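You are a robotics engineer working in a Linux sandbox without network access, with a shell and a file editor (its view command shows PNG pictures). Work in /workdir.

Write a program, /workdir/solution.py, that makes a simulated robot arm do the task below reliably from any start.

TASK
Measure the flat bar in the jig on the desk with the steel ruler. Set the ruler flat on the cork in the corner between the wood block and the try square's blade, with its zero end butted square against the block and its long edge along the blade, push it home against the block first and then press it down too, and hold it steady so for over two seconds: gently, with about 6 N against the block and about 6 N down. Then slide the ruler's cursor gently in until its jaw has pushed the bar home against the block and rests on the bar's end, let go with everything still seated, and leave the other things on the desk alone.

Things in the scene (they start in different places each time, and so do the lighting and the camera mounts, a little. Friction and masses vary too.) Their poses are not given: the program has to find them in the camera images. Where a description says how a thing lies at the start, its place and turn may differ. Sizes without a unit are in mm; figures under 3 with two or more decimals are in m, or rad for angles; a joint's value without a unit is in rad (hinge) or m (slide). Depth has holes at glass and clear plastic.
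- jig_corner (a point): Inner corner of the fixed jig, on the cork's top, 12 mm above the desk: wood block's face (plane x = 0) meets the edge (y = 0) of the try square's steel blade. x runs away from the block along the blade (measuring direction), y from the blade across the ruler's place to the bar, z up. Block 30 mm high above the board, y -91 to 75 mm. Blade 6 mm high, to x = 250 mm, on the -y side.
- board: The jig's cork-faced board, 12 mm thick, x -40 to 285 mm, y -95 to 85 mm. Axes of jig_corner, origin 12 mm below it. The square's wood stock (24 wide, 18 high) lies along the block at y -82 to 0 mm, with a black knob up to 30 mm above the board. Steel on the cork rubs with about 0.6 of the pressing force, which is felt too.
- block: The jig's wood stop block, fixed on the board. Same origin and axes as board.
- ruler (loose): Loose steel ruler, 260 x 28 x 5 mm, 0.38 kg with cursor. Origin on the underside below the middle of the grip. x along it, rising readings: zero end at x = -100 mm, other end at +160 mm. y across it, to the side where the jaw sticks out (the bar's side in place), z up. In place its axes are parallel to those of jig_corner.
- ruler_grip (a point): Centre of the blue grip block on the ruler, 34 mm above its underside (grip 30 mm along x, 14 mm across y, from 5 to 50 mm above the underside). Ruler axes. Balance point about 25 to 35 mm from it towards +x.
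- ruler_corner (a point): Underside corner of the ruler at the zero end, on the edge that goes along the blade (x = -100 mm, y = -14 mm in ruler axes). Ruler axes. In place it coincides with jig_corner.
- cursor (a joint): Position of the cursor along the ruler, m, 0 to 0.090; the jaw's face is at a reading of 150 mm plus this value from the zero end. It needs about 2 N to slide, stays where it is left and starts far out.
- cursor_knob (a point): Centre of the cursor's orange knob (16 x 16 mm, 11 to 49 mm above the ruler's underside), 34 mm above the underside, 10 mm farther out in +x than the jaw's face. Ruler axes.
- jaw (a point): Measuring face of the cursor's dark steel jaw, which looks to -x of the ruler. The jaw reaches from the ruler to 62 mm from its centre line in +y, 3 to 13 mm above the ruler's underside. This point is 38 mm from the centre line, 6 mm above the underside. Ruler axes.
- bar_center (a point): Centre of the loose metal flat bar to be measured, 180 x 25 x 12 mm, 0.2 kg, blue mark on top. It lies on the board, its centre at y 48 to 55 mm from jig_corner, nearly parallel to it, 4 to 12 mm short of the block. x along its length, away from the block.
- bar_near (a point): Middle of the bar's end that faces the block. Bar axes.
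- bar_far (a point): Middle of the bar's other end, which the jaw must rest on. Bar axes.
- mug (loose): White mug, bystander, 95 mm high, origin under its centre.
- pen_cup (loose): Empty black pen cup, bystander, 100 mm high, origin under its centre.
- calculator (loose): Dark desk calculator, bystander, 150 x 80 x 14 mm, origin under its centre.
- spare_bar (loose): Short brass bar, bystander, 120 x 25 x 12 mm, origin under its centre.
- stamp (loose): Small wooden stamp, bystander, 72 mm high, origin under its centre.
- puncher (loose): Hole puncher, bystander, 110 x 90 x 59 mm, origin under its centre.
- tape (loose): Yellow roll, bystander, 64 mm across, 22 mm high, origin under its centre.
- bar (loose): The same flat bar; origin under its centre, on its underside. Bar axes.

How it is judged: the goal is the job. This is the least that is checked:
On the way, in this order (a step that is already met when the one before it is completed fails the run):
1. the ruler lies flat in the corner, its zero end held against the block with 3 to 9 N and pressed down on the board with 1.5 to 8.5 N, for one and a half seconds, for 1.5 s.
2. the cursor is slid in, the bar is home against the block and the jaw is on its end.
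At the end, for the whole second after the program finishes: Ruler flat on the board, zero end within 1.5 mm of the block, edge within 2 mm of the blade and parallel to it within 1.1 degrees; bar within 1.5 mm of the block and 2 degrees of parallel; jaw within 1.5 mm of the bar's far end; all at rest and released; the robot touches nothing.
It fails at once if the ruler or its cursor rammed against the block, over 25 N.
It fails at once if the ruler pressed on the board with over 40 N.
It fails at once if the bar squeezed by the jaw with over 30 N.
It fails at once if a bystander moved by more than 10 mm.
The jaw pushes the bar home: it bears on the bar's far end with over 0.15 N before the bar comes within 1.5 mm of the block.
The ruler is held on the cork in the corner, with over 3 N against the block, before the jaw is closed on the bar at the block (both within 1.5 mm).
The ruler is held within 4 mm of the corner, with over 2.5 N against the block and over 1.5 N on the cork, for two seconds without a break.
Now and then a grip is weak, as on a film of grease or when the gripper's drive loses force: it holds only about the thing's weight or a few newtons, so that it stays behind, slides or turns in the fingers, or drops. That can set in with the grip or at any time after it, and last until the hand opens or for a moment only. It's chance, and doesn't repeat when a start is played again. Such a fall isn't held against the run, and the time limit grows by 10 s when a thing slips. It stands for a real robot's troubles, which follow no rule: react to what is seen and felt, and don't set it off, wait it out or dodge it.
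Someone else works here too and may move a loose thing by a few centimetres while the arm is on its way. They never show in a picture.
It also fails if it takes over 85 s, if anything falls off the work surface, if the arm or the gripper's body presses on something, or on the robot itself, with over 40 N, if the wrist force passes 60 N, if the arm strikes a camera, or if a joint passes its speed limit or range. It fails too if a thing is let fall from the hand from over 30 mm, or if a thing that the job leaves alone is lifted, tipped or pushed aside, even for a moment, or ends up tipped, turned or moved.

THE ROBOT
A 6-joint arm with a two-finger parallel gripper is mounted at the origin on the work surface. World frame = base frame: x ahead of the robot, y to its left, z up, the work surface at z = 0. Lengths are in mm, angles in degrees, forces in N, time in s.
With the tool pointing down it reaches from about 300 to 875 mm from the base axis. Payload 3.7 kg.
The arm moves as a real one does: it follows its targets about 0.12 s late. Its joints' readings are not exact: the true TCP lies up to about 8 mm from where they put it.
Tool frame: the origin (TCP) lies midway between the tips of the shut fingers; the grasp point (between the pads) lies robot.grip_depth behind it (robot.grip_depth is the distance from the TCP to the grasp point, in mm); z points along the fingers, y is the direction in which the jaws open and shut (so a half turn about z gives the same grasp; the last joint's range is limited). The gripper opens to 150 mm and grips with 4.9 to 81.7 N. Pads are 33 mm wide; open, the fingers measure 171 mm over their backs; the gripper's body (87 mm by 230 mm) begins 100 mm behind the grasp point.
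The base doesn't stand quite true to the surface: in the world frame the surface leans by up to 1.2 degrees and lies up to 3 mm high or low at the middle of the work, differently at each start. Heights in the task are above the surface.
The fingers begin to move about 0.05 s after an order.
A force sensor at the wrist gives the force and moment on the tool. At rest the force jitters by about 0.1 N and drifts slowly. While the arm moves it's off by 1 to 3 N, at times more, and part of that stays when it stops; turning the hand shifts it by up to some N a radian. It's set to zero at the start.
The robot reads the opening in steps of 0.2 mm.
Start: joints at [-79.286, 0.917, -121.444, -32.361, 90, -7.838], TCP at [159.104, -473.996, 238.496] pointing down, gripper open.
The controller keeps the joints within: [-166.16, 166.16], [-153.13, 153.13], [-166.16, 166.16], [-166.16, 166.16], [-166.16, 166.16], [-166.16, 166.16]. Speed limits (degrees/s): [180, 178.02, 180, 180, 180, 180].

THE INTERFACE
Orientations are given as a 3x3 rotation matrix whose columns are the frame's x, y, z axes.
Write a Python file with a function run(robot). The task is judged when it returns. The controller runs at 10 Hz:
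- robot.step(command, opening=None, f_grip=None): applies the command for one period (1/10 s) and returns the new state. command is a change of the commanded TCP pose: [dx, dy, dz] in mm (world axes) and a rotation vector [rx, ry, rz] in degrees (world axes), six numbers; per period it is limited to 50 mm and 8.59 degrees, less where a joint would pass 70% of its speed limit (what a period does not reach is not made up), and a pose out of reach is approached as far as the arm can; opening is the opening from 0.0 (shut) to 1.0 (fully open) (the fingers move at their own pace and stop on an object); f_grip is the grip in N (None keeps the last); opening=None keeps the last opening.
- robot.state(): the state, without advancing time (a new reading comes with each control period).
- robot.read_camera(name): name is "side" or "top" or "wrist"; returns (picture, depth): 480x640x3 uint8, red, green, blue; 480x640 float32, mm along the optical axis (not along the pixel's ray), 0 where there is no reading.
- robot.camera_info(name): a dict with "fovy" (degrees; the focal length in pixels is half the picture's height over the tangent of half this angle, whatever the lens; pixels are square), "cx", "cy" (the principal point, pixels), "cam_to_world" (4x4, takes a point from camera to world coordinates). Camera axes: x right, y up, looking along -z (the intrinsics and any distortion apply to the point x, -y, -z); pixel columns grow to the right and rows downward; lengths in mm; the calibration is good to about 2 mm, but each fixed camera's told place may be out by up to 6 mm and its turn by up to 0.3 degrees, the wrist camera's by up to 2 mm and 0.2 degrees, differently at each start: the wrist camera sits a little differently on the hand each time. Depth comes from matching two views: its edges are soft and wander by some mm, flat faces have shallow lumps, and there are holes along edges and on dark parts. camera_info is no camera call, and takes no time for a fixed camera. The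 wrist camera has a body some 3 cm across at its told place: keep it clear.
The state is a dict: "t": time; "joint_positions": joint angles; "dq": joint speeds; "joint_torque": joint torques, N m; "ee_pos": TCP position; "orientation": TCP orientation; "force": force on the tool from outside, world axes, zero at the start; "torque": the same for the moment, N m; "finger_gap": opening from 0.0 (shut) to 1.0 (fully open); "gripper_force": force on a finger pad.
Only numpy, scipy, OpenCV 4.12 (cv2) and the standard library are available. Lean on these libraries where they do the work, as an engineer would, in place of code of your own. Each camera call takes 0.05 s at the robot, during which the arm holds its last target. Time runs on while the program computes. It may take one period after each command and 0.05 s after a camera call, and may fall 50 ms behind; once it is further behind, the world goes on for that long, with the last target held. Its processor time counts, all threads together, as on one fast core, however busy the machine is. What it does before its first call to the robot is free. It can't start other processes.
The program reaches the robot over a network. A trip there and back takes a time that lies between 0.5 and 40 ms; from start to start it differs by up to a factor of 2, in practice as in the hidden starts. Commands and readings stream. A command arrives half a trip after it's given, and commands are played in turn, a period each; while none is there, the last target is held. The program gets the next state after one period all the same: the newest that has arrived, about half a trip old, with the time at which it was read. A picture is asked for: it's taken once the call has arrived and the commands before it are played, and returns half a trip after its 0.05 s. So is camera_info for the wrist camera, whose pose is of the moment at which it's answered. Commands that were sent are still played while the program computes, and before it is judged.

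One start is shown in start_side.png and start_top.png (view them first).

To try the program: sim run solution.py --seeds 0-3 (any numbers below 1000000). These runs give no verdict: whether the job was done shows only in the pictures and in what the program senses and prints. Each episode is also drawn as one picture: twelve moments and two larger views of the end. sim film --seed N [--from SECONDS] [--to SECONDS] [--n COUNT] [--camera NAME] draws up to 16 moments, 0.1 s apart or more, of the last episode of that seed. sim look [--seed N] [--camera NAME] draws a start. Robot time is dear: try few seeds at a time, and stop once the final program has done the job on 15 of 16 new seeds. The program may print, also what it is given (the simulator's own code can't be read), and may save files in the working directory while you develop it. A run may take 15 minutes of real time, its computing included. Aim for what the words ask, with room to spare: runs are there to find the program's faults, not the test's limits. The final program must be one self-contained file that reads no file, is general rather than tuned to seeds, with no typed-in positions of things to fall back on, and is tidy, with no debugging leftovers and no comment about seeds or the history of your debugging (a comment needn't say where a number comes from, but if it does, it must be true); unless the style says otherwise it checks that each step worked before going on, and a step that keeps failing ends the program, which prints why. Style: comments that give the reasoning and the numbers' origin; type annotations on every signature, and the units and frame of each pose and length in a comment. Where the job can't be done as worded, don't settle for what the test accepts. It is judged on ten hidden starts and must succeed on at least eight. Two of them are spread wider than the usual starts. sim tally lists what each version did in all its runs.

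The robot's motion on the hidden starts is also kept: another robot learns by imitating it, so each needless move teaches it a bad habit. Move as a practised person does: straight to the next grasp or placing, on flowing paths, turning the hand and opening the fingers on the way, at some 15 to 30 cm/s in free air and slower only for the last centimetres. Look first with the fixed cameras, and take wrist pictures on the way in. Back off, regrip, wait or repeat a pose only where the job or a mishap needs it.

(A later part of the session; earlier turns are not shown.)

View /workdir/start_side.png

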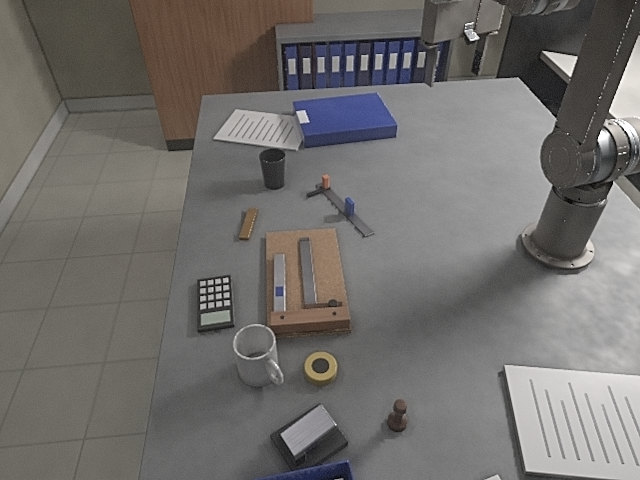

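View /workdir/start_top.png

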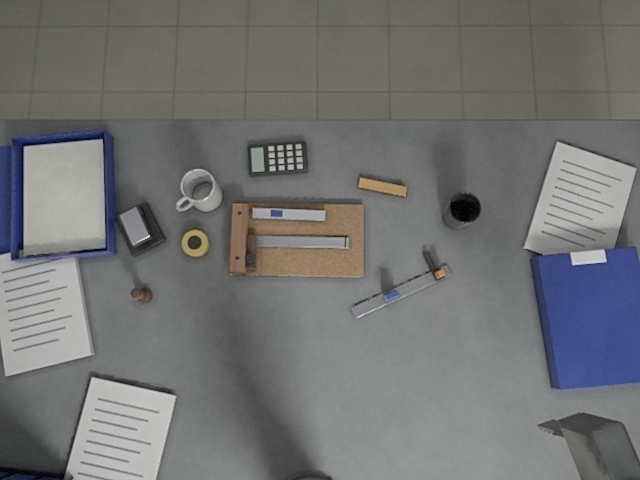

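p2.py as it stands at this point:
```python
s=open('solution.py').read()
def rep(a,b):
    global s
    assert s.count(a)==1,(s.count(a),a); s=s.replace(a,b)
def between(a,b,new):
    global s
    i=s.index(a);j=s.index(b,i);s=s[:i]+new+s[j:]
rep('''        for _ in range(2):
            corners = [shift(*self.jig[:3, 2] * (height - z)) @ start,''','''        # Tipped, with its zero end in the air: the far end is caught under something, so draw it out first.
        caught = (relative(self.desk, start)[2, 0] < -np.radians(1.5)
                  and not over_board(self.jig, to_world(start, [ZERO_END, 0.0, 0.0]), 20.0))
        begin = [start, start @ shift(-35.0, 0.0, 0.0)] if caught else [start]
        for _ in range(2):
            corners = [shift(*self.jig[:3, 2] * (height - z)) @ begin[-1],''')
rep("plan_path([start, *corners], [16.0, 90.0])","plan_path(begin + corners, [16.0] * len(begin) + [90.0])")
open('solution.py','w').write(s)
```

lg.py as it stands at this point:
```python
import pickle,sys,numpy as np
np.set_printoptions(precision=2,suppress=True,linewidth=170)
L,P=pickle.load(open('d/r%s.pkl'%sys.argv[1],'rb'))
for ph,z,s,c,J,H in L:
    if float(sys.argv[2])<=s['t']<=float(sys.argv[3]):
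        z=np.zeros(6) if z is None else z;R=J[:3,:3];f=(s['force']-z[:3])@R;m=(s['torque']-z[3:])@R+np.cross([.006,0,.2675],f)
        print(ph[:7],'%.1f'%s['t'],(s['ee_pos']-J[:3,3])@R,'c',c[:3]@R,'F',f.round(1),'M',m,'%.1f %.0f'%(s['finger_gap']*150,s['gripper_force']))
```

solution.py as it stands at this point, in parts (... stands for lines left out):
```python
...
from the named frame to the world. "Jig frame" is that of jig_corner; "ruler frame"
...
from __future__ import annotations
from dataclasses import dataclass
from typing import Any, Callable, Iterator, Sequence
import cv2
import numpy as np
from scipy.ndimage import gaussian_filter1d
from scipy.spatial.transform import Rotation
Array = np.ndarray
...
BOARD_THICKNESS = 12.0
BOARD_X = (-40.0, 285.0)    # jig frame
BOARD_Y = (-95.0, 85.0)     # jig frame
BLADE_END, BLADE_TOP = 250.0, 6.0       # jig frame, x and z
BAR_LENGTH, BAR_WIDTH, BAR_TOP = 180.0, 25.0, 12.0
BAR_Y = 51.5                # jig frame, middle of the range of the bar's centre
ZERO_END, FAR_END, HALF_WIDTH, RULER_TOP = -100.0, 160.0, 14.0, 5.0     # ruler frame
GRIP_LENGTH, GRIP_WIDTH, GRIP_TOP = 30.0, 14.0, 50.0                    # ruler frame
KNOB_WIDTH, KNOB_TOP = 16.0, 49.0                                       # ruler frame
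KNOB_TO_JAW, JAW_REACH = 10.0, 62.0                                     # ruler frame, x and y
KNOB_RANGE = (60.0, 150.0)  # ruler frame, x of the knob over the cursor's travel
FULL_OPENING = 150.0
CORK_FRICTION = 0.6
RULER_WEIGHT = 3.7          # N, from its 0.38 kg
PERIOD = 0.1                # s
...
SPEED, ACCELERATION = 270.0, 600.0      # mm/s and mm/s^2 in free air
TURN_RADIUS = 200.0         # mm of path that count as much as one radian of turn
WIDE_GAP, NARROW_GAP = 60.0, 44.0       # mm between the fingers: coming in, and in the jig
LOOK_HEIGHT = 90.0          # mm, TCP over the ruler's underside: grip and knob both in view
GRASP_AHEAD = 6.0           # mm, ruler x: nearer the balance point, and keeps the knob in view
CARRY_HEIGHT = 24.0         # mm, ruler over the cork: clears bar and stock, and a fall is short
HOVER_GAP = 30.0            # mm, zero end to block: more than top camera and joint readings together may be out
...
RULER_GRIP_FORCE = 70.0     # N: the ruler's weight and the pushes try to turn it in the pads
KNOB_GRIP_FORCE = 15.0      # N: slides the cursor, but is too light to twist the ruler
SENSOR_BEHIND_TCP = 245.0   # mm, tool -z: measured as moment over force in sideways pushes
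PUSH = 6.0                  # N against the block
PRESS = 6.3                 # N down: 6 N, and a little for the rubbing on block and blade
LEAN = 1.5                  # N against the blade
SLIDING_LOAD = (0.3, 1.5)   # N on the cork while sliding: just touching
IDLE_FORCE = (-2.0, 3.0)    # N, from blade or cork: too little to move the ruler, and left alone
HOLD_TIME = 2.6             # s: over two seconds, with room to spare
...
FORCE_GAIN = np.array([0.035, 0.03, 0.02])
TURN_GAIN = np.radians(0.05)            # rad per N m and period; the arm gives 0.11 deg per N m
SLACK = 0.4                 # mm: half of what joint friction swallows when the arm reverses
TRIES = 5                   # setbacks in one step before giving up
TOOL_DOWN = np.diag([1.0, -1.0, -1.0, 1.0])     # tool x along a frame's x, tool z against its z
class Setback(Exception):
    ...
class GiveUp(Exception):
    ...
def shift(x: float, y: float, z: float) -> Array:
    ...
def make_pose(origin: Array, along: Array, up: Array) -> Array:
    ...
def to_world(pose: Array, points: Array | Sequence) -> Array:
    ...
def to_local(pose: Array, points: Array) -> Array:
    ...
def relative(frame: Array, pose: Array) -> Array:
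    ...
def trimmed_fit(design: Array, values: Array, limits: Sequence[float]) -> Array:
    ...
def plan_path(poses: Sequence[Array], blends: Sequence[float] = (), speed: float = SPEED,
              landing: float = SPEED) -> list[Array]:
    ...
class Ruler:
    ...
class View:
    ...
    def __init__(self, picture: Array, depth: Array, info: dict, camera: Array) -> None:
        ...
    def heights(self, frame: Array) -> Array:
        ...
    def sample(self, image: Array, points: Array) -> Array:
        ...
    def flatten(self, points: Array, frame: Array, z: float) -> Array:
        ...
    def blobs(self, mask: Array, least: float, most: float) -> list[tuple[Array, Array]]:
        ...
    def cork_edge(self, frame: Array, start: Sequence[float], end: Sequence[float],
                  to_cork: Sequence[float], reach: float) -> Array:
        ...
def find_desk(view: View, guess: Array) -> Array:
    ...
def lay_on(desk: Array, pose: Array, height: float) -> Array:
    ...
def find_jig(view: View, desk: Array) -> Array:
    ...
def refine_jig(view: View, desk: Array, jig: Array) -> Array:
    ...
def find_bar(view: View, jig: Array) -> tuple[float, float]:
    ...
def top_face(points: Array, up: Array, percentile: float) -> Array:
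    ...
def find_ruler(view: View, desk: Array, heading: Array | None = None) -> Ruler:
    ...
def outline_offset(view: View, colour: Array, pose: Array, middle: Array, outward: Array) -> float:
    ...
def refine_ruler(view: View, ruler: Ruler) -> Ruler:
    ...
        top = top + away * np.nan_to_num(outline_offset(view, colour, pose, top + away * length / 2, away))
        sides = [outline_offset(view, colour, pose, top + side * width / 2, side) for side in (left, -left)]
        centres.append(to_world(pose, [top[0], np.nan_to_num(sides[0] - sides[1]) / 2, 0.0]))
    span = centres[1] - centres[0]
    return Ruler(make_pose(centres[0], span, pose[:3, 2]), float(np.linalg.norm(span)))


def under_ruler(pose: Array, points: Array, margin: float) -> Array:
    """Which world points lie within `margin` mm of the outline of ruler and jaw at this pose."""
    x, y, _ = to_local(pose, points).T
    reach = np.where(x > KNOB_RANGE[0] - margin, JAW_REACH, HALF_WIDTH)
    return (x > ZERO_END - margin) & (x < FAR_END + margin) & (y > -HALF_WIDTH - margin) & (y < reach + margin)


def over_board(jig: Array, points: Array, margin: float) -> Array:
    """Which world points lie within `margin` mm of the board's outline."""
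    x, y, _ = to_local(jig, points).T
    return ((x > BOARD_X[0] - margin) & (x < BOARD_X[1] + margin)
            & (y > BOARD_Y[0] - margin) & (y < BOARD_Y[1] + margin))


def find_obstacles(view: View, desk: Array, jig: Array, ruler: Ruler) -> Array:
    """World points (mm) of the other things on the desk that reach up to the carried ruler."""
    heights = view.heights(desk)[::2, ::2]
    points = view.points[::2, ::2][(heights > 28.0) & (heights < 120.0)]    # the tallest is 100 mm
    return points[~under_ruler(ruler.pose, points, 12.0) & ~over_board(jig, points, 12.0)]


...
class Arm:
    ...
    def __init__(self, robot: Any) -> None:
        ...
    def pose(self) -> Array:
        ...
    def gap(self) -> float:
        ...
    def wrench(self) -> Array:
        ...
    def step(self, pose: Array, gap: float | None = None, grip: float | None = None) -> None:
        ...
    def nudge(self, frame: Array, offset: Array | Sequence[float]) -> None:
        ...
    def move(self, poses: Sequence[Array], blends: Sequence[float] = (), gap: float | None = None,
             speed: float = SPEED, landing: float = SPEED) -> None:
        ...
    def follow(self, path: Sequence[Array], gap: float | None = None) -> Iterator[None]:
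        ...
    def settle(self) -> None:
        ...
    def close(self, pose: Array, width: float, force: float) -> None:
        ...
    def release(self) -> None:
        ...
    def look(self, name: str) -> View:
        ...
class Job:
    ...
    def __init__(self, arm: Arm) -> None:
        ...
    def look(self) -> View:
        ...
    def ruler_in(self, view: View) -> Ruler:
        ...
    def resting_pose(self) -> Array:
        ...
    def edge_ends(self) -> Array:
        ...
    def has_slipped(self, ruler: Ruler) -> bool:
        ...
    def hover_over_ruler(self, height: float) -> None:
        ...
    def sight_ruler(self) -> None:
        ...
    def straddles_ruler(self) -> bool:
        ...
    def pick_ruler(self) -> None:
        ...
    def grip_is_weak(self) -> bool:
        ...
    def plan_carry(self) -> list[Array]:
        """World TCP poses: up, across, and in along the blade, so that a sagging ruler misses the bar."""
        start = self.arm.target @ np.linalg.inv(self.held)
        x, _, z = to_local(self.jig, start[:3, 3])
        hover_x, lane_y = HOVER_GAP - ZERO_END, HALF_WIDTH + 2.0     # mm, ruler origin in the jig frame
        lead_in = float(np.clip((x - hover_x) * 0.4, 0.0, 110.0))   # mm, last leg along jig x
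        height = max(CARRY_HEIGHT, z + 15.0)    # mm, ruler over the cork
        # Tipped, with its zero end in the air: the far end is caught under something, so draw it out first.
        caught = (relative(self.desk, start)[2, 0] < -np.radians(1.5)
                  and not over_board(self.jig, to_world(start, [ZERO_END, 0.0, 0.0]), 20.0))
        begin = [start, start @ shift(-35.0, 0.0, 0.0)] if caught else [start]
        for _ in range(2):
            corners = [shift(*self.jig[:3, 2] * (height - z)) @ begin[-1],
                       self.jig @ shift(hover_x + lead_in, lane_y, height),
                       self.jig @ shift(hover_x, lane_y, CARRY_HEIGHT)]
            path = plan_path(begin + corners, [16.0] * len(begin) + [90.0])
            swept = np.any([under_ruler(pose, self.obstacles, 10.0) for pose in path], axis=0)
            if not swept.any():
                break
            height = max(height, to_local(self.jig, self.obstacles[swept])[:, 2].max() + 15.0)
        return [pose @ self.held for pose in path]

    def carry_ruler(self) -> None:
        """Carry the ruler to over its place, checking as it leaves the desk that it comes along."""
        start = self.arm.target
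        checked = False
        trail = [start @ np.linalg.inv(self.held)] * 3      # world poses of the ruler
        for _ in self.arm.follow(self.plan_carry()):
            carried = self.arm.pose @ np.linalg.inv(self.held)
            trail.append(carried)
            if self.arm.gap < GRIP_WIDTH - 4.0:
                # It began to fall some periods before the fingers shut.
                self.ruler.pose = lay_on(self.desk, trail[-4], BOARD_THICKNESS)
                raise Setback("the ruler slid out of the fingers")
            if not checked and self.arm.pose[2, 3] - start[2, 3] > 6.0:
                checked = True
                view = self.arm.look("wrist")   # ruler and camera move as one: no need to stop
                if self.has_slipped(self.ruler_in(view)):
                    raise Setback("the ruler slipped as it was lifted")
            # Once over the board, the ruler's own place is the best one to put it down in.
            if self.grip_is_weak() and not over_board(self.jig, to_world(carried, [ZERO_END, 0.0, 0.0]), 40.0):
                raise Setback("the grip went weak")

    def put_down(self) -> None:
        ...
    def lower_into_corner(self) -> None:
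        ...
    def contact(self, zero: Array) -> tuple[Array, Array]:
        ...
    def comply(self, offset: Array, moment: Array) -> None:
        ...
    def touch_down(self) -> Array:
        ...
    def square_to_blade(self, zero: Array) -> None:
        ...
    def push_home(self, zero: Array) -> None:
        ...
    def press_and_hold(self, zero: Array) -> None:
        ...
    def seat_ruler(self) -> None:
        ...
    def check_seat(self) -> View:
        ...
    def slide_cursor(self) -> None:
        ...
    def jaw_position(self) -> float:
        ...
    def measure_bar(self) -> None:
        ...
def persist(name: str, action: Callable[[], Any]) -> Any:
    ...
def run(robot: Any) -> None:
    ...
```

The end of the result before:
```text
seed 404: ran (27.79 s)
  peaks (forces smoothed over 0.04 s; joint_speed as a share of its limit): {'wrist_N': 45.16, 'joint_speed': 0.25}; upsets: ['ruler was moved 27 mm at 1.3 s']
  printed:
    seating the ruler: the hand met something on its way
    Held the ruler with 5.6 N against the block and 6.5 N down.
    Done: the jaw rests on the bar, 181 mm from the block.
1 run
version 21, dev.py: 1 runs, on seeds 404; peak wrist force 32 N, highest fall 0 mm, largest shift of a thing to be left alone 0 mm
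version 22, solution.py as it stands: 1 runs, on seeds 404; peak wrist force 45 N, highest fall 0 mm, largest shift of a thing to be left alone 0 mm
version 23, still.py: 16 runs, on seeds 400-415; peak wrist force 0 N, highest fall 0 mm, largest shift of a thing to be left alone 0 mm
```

```bash
cd /workdir; for s in 400 401 402 403 405 406 407 408 409 410 411 412 413 414 415; do (cat v3_.py; cat <<E
def run(robot):  # $s
    j=Job(Arm(robot));j.arm.target=j.ruler.pose@j.grasp;P=[p@np.linalg.inv(j.held) for p in j.plan_carry()]
    print('R $s clearance',next((m for m in range(0,200,4) if any(under_ruler(p,j.obstacles,m).any() for p in P)),200),round(max(relative(j.jig,p)[2,3] for p in P)))
E
) > t.py; sim run t.py --seeds $s | grep ' R '; done; python3 - <<'E'
import cv2,glob,numpy as np
im=[cv2.imread(sorted(glob.glob('pics/film_*_%d.png'%s))[0])[20:190,70:260] for s in range(400,416)]
cv2.imwrite('a.png',cv2.resize(np.vstack([np.hstack(im[i:i+4]) for i in range(0,16,4)]),None,fx=2.4,fy=2.4,interpolation=2))
E
```

View /workdir/a.png

```text
    R 400 clearance 108 24
    R 401 clearance 0 83
    R 402 clearance 64 24
    R 403 clearance 16 24
    R 405 clearance 44 24
    R 406 clearance 24 24
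    R 407 clearance 40 24
    R 408 clearance 88 24
    R 409 clearance 44 24
    R 410 clearance 92 24
    R 411 clearance 72 24
    R 412 clearance 24 24
    R 413 clearance 36 24
    R 414 clearance 44 24
    R 415 clearance 44 24
```

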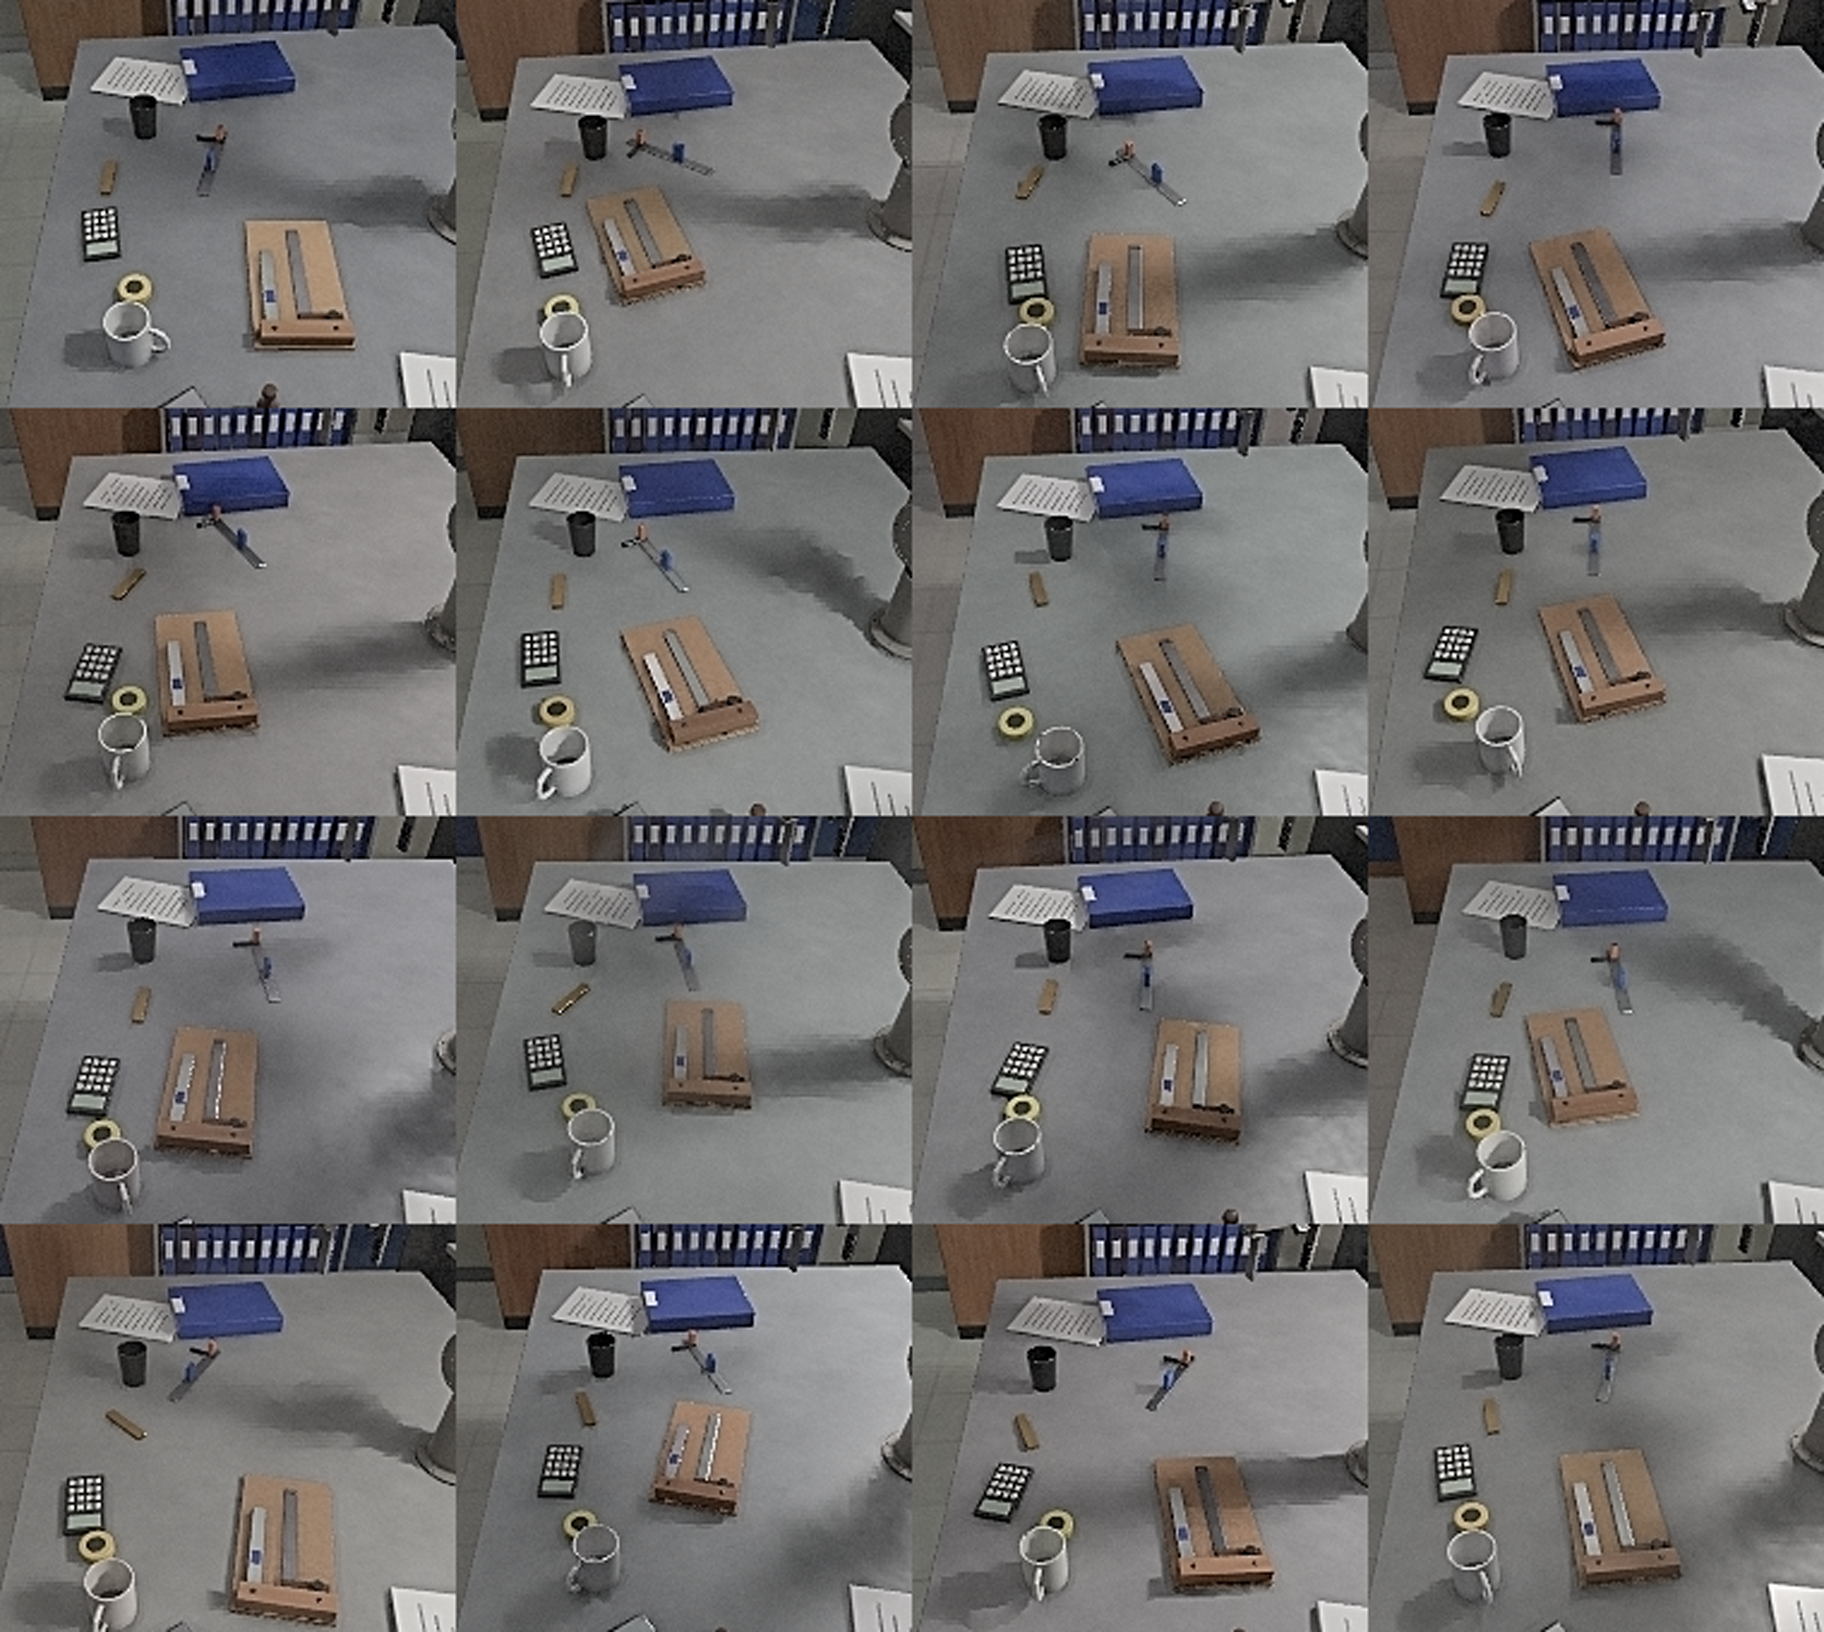

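```bash
cd /workdir; (cat v3_.py; printf 'def run(robot):\n    j=Job(Arm(robot));j.pick_ruler();j.carry_ruler();j.arm.settle()\n') > t.py; sim run t.py --seeds 401 >/dev/null; sim tally | tail -1
cp v3_.py solution.py; cat p1.py - > p2.py <<'E'
between("def under_ruler","def over_board",'''def distance_to_ruler(pose: Array, points: Array) -> Array:
    """Distance (mm) of world points from the space over the outline of ruler and jaw at this world pose."""
    local = to_local(pose, points)
    boxes = (((ZERO_END, -HALF_WIDTH, 0.0), (FAR_END, HALF_WIDTH, np.inf)),
             ((KNOB_RANGE[0], 0.0, 0.0), (KNOB_RANGE[1], JAW_REACH, np.inf)))
    return np.min([np.linalg.norm(local - np.clip(local, *box), axis=1) for box in boxes], axis=0)


''')
rep("~under_ruler(ruler.pose, points, 12.0)","(distance_to_ruler(ruler.pose, points) > 12.0)")
between("        lead_in = float(","    def carry_ruler",'''        low = max(CARRY_HEIGHT, z + 15.0)       # mm, ruler over the cork
        hover = self.jig @ shift(hover_x, lane_y, CARRY_HEIGHT)
        near = self.obstacles[np.minimum(*(distance_to_ruler(p, self.obstacles) for p in (start, hover))) < 150.0]

        def clearance(poses: Sequence[Array]) -> float:
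            """Least distance (mm) from any obstacle over these world poses of the ruler."""
            return min(distance_to_ruler(pose, near).min(initial=np.inf) for pose in poses)

        # 25 mm covers the top camera's error, unless the ruler starts or ends closer than that.
        wanted = min(25.0, clearance([start, hover]) - 2.0)
        paths = []
        # Plainest first: mm drawn back along the ruler while lifting, share of the way run along the blade, height.
        for back, share, height in ((0.0, 0.4, low), (35.0, 0.4, low), (70.0, 0.15, low), (35.0, 0.15, 115.0)):
            lead_in = np.clip((x - hover_x) * share, 0.0, 110.0)    # mm
            lifted = shift(*self.jig[:3, 2] * (height - z)) @ start
            corners = [lifted, lifted @ shift(-back, 0.0, 0.0)] if back else [lifted]
            paths.append(plan_path([start, *corners, self.jig @ shift(hover_x + lead_in, lane_y, height), hover],
                                   [16.0, 35.0][:len(corners)] + [90.0]))
            if clearance(paths[-1]) >= wanted:
                break
        return [pose @ self.held for pose in max(paths, key=clearance)]

    def free_ruler(self) -> None:
        """If the ruler is tipped with its zero end in the air, its far end is caught: ease it out lengthwise."""
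        pose = self.arm.pose @ np.linalg.inv(self.held)
        if (relative(self.desk, pose)[2, 0] > -np.radians(1.5)
                or over_board(self.jig, to_world(pose, [[ZERO_END, 0.0, 0.0], [0.0, 0.0, 0.0]]), 20.0).any()):
            return
        before = self.arm.state["force"]
        drawn = 0.0     # mm
        while drawn < 25.0:
            pull = np.linalg.norm(self.arm.state["force"] - before)
            if pull > 35.0:     # N: well short of the wrist's 60 N
                raise Setback("the ruler is stuck")
            pace = 0.7 if pull > 4.0 or drawn < 2.0 else 3.0    # mm per period
            self.arm.nudge(pose, [-pace, 0.0, 0.0])
            drawn += pace

''')
rep('''        start = self.arm.target
        checked''','''        self.free_ruler()
        start = self.arm.target
        checked''')
open('solution.py','w').write(s)
E
python3 p2.py; cat solution.py hooks.py > dev.py; for s in 401 404; do sim run dev.py --seeds $s | grep -v -e drawn -e max; done; sim tally | tail -1; python3 lg.py 362612 3.6 7
```

```text
version 39, t.py: 1 runs, on seeds 401; peak wrist force 5 N, highest fall 0 mm, largest shift of a thing to be left alone 1 mm
seed 401: ran (29.65 s, 0.05 s of it while the program computed)
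  peaks (forces smoothed over 0.04 s; joint_speed as a share of its limit): {'wrist_N': 9.01, 'joint_speed': 0.31}; upsets: ['ruler was moved 19 mm at 1.6 s']
  printed:
    key 397689
     look t2.5 [22.19 -5.8   1.38] yaw -0.6 knob 118.9 z -0.3 pitch 0.06
    seating the ruler: the grip went weak
     look t5.7 [ 0.67  1.09 -0.26] yaw -0.1 knob 118.7 z -0.1 pitch -0.05
     inhand t6.9 [-0.04 -2.21  0.  ] yaw,pitch [0.08 0.13]
     inhand t9.5 [-0.07 -2.26 -0.06] yaw,pitch [0.05 0.17]
    Held the ruler with 6.4 N against the block and 5.9 N down.
     survey t21.9 [  1.15  -0.7   -0.06 261.15   0.18  -0.06] end 259.71 jaw 209.9 bar [49.91  1.12]
     survey t28.2 [  1.16  -0.88  -0.2  261.16  -0.2   -0.2 ] end 260.05 jaw 180.5 bar [52.11  0.39]
    Done: the jaw rests on the bar, 180 mm from the block.
       free [-0.07 -0.1   3.62]
1 run
seed 404: ran (29.43 s, 0.05 s of it while the program computed)
  peaks (forces smoothed over 0.04 s; joint_speed as a share of its limit): {'wrist_N': 40.16, 'joint_speed': 0.29}; upsets: ['ruler was moved 27 mm at 1.3 s']
  printed:
    key 362612
     look t2.2 [31.46  2.09 28.97] yaw -1.3 knob 137.0 z 20.4 pitch -7.80
    seating the ruler: the ruler is stuck
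     look t5.4 [12.75 -0.44 17.85] yaw 0.8 knob 129.3 z 18.2 pitch -7.57
    seating the ruler: the ruler is stuck
     look t8.0 [-11.76   0.28  -0.08] yaw 1.5 knob 137.2 z 0.0 pitch -0.13
     inhand t9.6 [ 0.69 -0.3  -0.15] yaw,pitch [-0.05  0.28]
     inhand t12.2 [ 0.55 -0.03  0.03] yaw,pitch [-0.14  0.18]
    Held the ruler with 5.7 N against the block and 5.9 N down.
     survey t21.6 [  2.38  -0.06  -0.1  262.38   0.08  -0.1 ] end 259.84 jaw 230.9 bar [50.07 -0.06]
     survey t28.0 [  2.25  -0.54  -0.18 262.25  -1.09  -0.18] end 259.98 jaw 180.7 bar [50.15 -0.13]
    Done: the jaw rests on the bar, 181 mm from the block.
       free [ 0.54 -0.23  3.67]
1 run
The program as it stands hasn't run.
pick_ru 3.6 [ 586.62 -136.34   29.89] c [0. 0. 0.] F [-0.7  2.2 -1.1] M [0.36 0.09 0.11] 14.1 68
pick_ru 3.7 [ 586.6  -136.39   29.86] c [0. 0. 0.] F [-2.1  1.6 -0.9] M [0.45 0.01 0.11] 14.1 68
carry_r 3.8 [ 586.6  -136.45   29.85] c [-0.65 -0.24  0.1 ] F [-2.6  1.5 -0.7] M [0.44 0.1  0.12] 14.1 68
carry_r 3.9 [ 586.63 -136.62   29.79] c [-0.65 -0.24  0.1 ] F [-0.8  3.1 -1.8] M [0.37 0.06 0.15] 14.1 68
carry_r 4.0 [ 586.65 -136.85   29.68] c [-0.65 -0.24  0.1 ] F [ 3.3  5.3 -4.2] M [0.37 0.16 0.23] 14.1 68
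carry_r 4.1 [ 586.79 -136.97   29.95] c [-0.65 -0.24  0.1 ] F [ 8.4  8.1 -7.5] M [0.25 0.55 0.34] 14.1 68
carry_r 4.2 [ 586.96 -137.03   30.35] c [-0.65 -0.24  0.1 ] F [ 12.2  10.1 -10.9] M [0.28 0.66 0.42] 14.3 68
carry_r 4.3 [ 587.1  -137.11   30.71] c [-0.65 -0.24  0.1 ] F [ 15.9  11.6 -13.4] M [0.31 0.86 0.53] 14.3 68
carry_r 4.4 [ 587.22 -137.22   31.07] c [-0.65 -0.24  0.1 ] F [ 20.6  14.5 -16.8] M [0.1  1.18 0.6 ] 14.3 68
carry_r 4.5 [ 587.32 -137.35   31.42] c [-0.65 -0.24  0.1 ] F [ 23.9  16.2 -19.4] M [0.11 1.23 0.71] 14.3 68
put_dow 4.6 [ 587.41 -137.48   31.77] c [0. 0. 0.] F [ 27.   17.3 -21.5] M [0.12 1.41 0.8 ] 14.3 68
put_dow 4.7 [ 587.4  -137.55   31.91] c [0. 0. 0.] F [ 28.1  18.2 -22.6] M [0.05 1.52 0.81] 14.3 68
put_dow 4.8 [ 587.34 -137.59   31.87] c [ 0.   0.  -2.5] F [ 27.3  17.7 -21.9] M [0.04 1.52 0.81] 14.3 68
put_dow 4.9 [ 587.15 -137.54   31.43] c [ 0.   0.  -2.5] F [ 21.7  15.  -17.4] M [0.1  1.26 0.72] 14.3 68
put_dow 5.0 [ 586.08 -138.45   29.06] c [0. 0. 0.] F [10.4  5.6 -4.2] M [0.07 0.06 0.02] 15.2 8
put_dow 5.1 [ 585.58 -138.76   27.81] c [0. 0. 0.] F [ 3.8  2.3 -0.2] M [-0.08  0.07  0.01] 15.4 2
put_dow 5.2 [ 583.49 -139.33   26.44] c [0. 0. 0.] F [ 0.2  0.1 -0.7] M [-0.   -0.07  0.  ] 27.4 0
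put_dow 5.3 [ 582.6  -139.27   25.94] c [0. 0. 0.] F [-0.   0.4 -0.3] M [-0.08 -0.15  0.01] 41.1 0
pick_ru 5.4 [ 582.26 -139.11   25.76] c [0. 0. 0.] F [-0.1  0.3 -0.2] M [-0.04 -0.15  0.  ] 43.7 0
pick_ru 5.6 [ 581.96 -139.05   25.83] c [2.09 0.6  0.21] F [-0.2 -0.2 -0.4] M [ 0.08 -0.18 -0.01] 44.1 0
pick_ru 5.7 [ 582.08 -138.94   25.41] c [5.84 1.69 0.59] F [-0.7  0.1 -0.4] M [-0.02 -0.29 -0.01] 44.1 0
pick_ru 5.8 [ 585.73 -137.22   25.91] c [5.84 1.69 0.59] F [-1.   0.2 -0.2] M [-0.02 -0.38  0.  ] 44.1 0
pick_ru 5.9 [ 592.04 -135.13   26.9 ] c [2.09 0.6  0.21] F [ 0.4 -0.2  0. ] M [ 0.1  -0.03 -0.02] 44.1 0
pick_ru 6.0 [ 596.54 -134.15   27.38] c [0. 0. 0.] F [ 0.5 -0.2 -0.3] M [ 0.07 -0.05 -0.01] 43.9 0
pick_ru 6.1 [ 597.64 -134.19   27.3 ] c [0. 0. 0.] F [-0.5 -0.1 -0.2] M [ 0.06 -0.27 -0.01] 31.7 0
pick_ru 6.2 [ 597.52 -134.22   27.24] c [0. 0. 0.] F [-1.8 -0.7  1.8] M [ 0.16 -0.03  0.  ] 14.8 26
pick_ru 6.3 [ 597.34 -134.09   27.2 ] c [0. 0. 0.] F [-0.4  1.2 -1.8] M [ 0.32 -0.    0.02] 13.7 68
pick_ru 6.4 [ 597.33 -134.16   27.16] c [0. 0. 0.] F [-1.3  1.  -1.8] M [ 0.35 -0.15  0.03] 13.7 68
carry_r 6.5 [ 597.31 -134.2    27.14] c [-0.65 -0.25  0.09] F [-1.6  1.2 -1.4] M [ 0.32 -0.06  0.04] 13.7 68
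carry_r 6.6 [ 597.31 -134.28   27.1 ] c [-0.65 -0.25  0.09] F [-0.6  1.8 -1.7] M [0.28 0.05 0.05] 13.7 68
carry_r 6.7 [ 597.38 -134.65   27.05] c [-0.65 -0.25  0.09] F [ 4.1  3.8 -4.2] M [0.38 0.12 0.11] 13.9 68
carry_r 6.8 [ 597.56 -134.67   27.59] c [-0.65 -0.25  0.09] F [ 8.9  6.8 -7.8] M [0.18 0.39 0.2 ] 13.9 68
carry_r 6.9 [ 597.72 -134.71   28.08] c [-0.65 -0.25  0.09] F [ 12.1   9.  -10.3] M [0.11 0.42 0.28] 13.9 68
carry_r 7.0 [ 597.85 -134.8    28.5 ] c [-0.65 -0.25  0.09] F [ 16.1  10.3 -12.4] M [0.2  0.69 0.33] 13.9 68
```

```bash
cd /workdir; cat p1.py - > p2.py <<'E'
between("    def free_ruler","    def carry_ruler","")
rep("        self.free_ruler()\n","")
open('solution.py','w').write(s)
E
python3 p2.py; (cat solution.py; printf 'def run(robot):\n    j=Job(Arm(robot));j.pick_ruler();j.carry_ruler();j.arm.settle()\n') > t.py; sim run t.py --seeds 401 |head -2; sim tally | tail -2;  sim run solution.py --seeds 500-515 | grep -v -e printed -e drawn; sim tally | tail -1; python3 - <<'E'
import cv2,glob,numpy as np
im=[cv2.imread(glob.glob('pics/film_*_%d.png'%s)[0])[715:1030,150:480] for s in range(500,516)]
cv2.imwrite('a.png',cv2.resize(np.vstack([np.hstack(im[i:i+4]) for i in range(0,16,4)]),None,fx=1.2,fy=1.2))
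E
```

View /workdir/a.png

```text
seed 401: ran (8.24 s)
  peaks (forces smoothed over 0.04 s; joint_speed as a share of its limit): {'wrist_N': 4.8, 'joint_speed': 0.31}; upsets: ['ruler was moved 19 mm at 1.6 s']
version 41, t.py: 1 runs, on seeds 401; peak wrist force 5 N, highest fall 0 mm, largest shift of a thing to be left alone 0 mm
The program as it stands hasn't run.
seed 500: ran (23.21 s)
  peaks (forces smoothed over 0.04 s; joint_speed as a share of its limit): {'wrist_N': 7.4, 'joint_speed': 0.39}; upsets: ['ruler was moved 22 mm at 1.5 s']
    Held the ruler with 5.8 N against the block and 5.6 N down.
    Done: the jaw rests on the bar, 180 mm from the block.
seed 501: ran (24.82 s)
  peaks (forces smoothed over 0.04 s; joint_speed as a share of its limit): {'wrist_N': 7.46, 'joint_speed': 0.3}
    Held the ruler with 5.4 N against the block and 6.2 N down.
    Done: the jaw rests on the bar, 181 mm from the block.
seed 502: ran (24.31 s)
  peaks (forces smoothed over 0.04 s; joint_speed as a share of its limit): {'wrist_N': 7.2, 'joint_speed': 0.21}; upsets: ['ruler was moved 20 mm at 1.3 s']
    Held the ruler with 5.7 N against the block and 5.7 N down.
    Done: the jaw rests on the bar, 181 mm from the block.
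seed 503: ran (23.99 s)
  peaks (forces smoothed over 0.04 s; joint_speed as a share of its limit): {'wrist_N': 9.43, 'joint_speed': 0.28}
    Held the ruler with 5.6 N against the block and 5.7 N down.
    Done: the jaw rests on the bar, 180 mm from the block.
seed 504: ran (23.59 s)
  peaks (forces smoothed over 0.04 s; joint_speed as a share of its limit): {'wrist_N': 7.41, 'joint_speed': 0.28}
    Held the ruler with 6.2 N against the block and 5.5 N down.
    Done: the jaw rests on the bar, 181 mm from the block.
seed 505: ran (23.61 s)
  peaks (forces smoothed over 0.04 s; joint_speed as a share of its limit): {'wrist_N': 8.97, 'joint_speed': 0.21}
    Held the ruler with 5.2 N against the block and 5.9 N down.
    Done: the jaw rests on the bar, 180 mm from the block.
seed 506: ran (22.48 s)
  peaks (forces smoothed over 0.04 s; joint_speed as a share of its limit): {'wrist_N': 7.92, 'joint_speed': 0.22}; upsets: ['ruler was moved 34 mm at 1.0 s']
    Held the ruler with 5.8 N against the block and 5.9 N down.
    Done: the jaw rests on the bar, 181 mm from the block.
seed 507: ran (25.41 s)
  peaks (forces smoothed over 0.04 s; joint_speed as a share of its limit): {'wrist_N': 8.13, 'joint_speed': 0.26}
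    Held the ruler with 5.5 N against the block and 6.8 N down.
    Done: the jaw rests on the bar, 180 mm from the block.
seed 508: ran (23.43 s)
  peaks (forces smoothed over 0.04 s; joint_speed as a share of its limit): {'wrist_N': 9.14, 'joint_speed': 0.32}; upsets: ['ruler was moved 34 mm at 1.5 s']
    Held the ruler with 6.2 N against the block and 6.1 N down.
    Done: the jaw rests on the bar, 180 mm from the block.
seed 509: ran (27.17 s)
  peaks (forces smoothed over 0.04 s; joint_speed as a share of its limit): {'wrist_N': 10.41, 'joint_speed': 0.32}
    seating the ruler: the grip went weak
    Held the ruler with 6.3 N against the block and 6.0 N down.
    Done: the jaw rests on the bar, 180 mm from the block.
seed 510: ran (25.39 s)
  peaks (forces smoothed over 0.04 s; joint_speed as a share of its limit): {'wrist_N': 10.75, 'joint_speed': 0.27}
    seating the ruler: the grip went weak
    Held the ruler with 6.1 N against the block and 5.6 N down.
    Done: the jaw rests on the bar, 181 mm from the block.
seed 511: ran (23.43 s)
  peaks (forces smoothed over 0.04 s; joint_speed as a share of its limit): {'wrist_N': 8.68, 'joint_speed': 0.25}
    Held the ruler with 5.4 N against the block and 6.1 N down.
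    Done: the jaw rests on the bar, 181 mm from the block.
seed 512: ran (25.36 s)
  peaks (forces smoothed over 0.04 s; joint_speed as a share of its limit): {'wrist_N': 8.18, 'joint_speed': 0.29}
    Held the ruler with 5.8 N against the block and 6.6 N down.
    Done: the jaw rests on the bar, 181 mm from the block.
seed 513: ran (28.78 s)
  peaks (forces smoothed over 0.04 s; joint_speed as a share of its limit): {'wrist_N': 7.53, 'joint_speed': 0.26}; upsets: ['ruler was moved 31 mm at 1.4 s']
    seating the ruler: the grip went weak
    Held the ruler with 5.7 N against the block and 5.5 N down.
    Done: the jaw rests on the bar, 181 mm from the block.
seed 514: ran (25.41 s)
  peaks (forces smoothed over 0.04 s; joint_speed as a share of its limit): {'wrist_N': 10.36, 'joint_speed': 0.24}
    Held the ruler with 5.3 N against the block and 6.2 N down.
    Done: the jaw rests on the bar, 181 mm from the block.
seed 515: ran (23.49 s)
  peaks (forces smoothed over 0.04 s; joint_speed as a share of its limit): {'wrist_N': 8.87, 'joint_speed': 0.24}
    Held the ruler with 5.6 N against the block and 5.5 N down.
    Done: the jaw rests on the bar, 180 mm from the block.
16 run
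version 42, solution.py as it stands: 16 runs, on seeds 500-515; peak wrist force 11 N, highest fall 0 mm, largest shift of a thing to be left alone 0 mm
```

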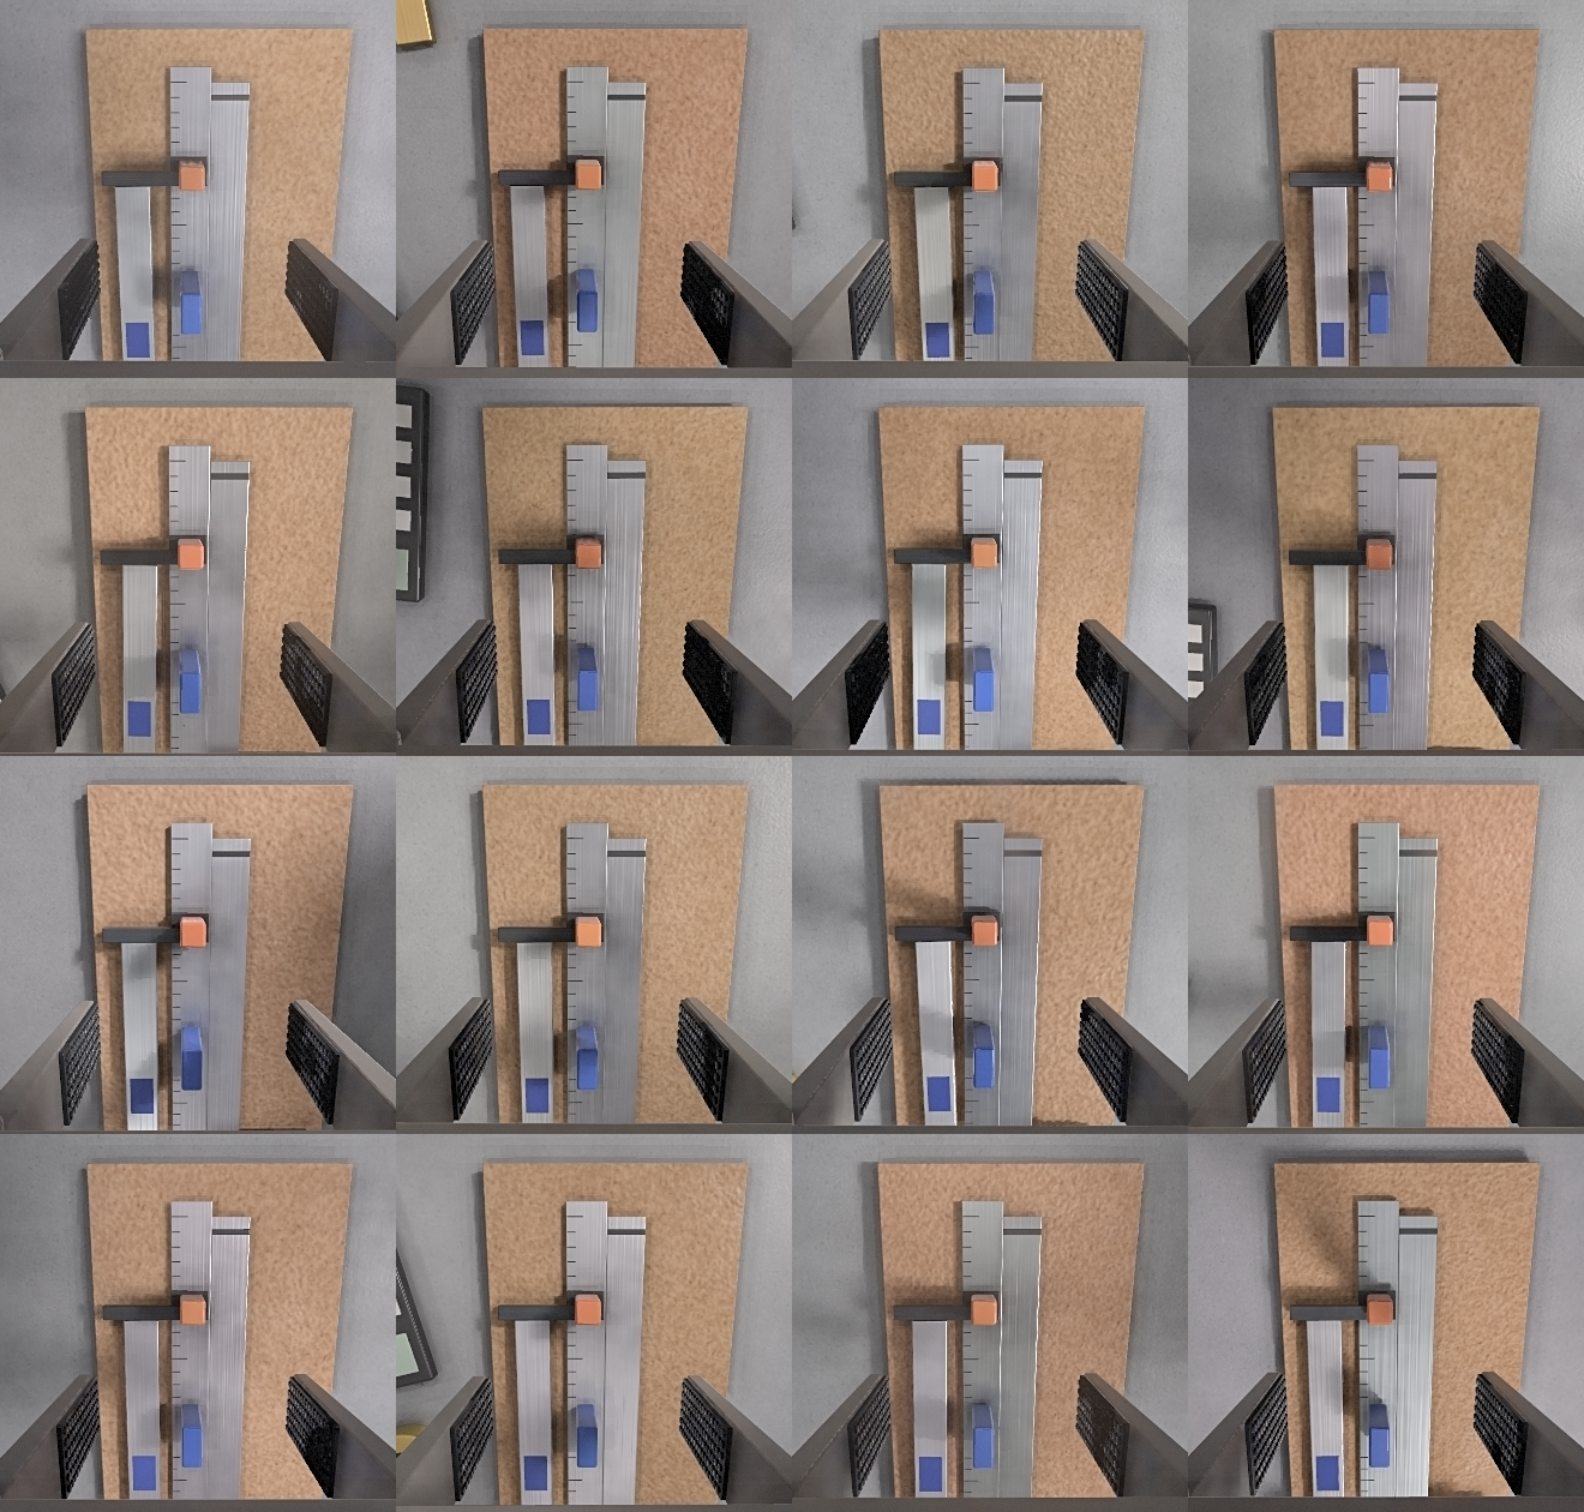

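```bash
cd /workdir; grep -niE "seed|debug|pickle|open\(|under_ruler|free_ruler" solution.py; python3 - <<'E'
import ast,re
s=open('solution.py').read();t=ast.parse(s)
F=[n for n in ast.walk(t) if isinstance(n,ast.FunctionDef)]
print('unannotated',[f.name for f in F if f.returns is None or any(a.annotation is None and a.arg!='self' for a in f.args.args)])
N={f.name for f in F}|{n.id for n in ast.walk(t) if isinstance(n,ast.Name) and n.id.isupper()}
print('unused',[n for n in N if len(re.findall(r'\b'+n+r'\b',s))<2])
E
sim tally | tail -1
```

```text
unannotated []
unused []
version 42, solution.py as it stands: 16 runs, on seeds 500-515; peak wrist force 11 N, highest fall 0 mm, largest shift of a thing to be left alone 0 mm
```

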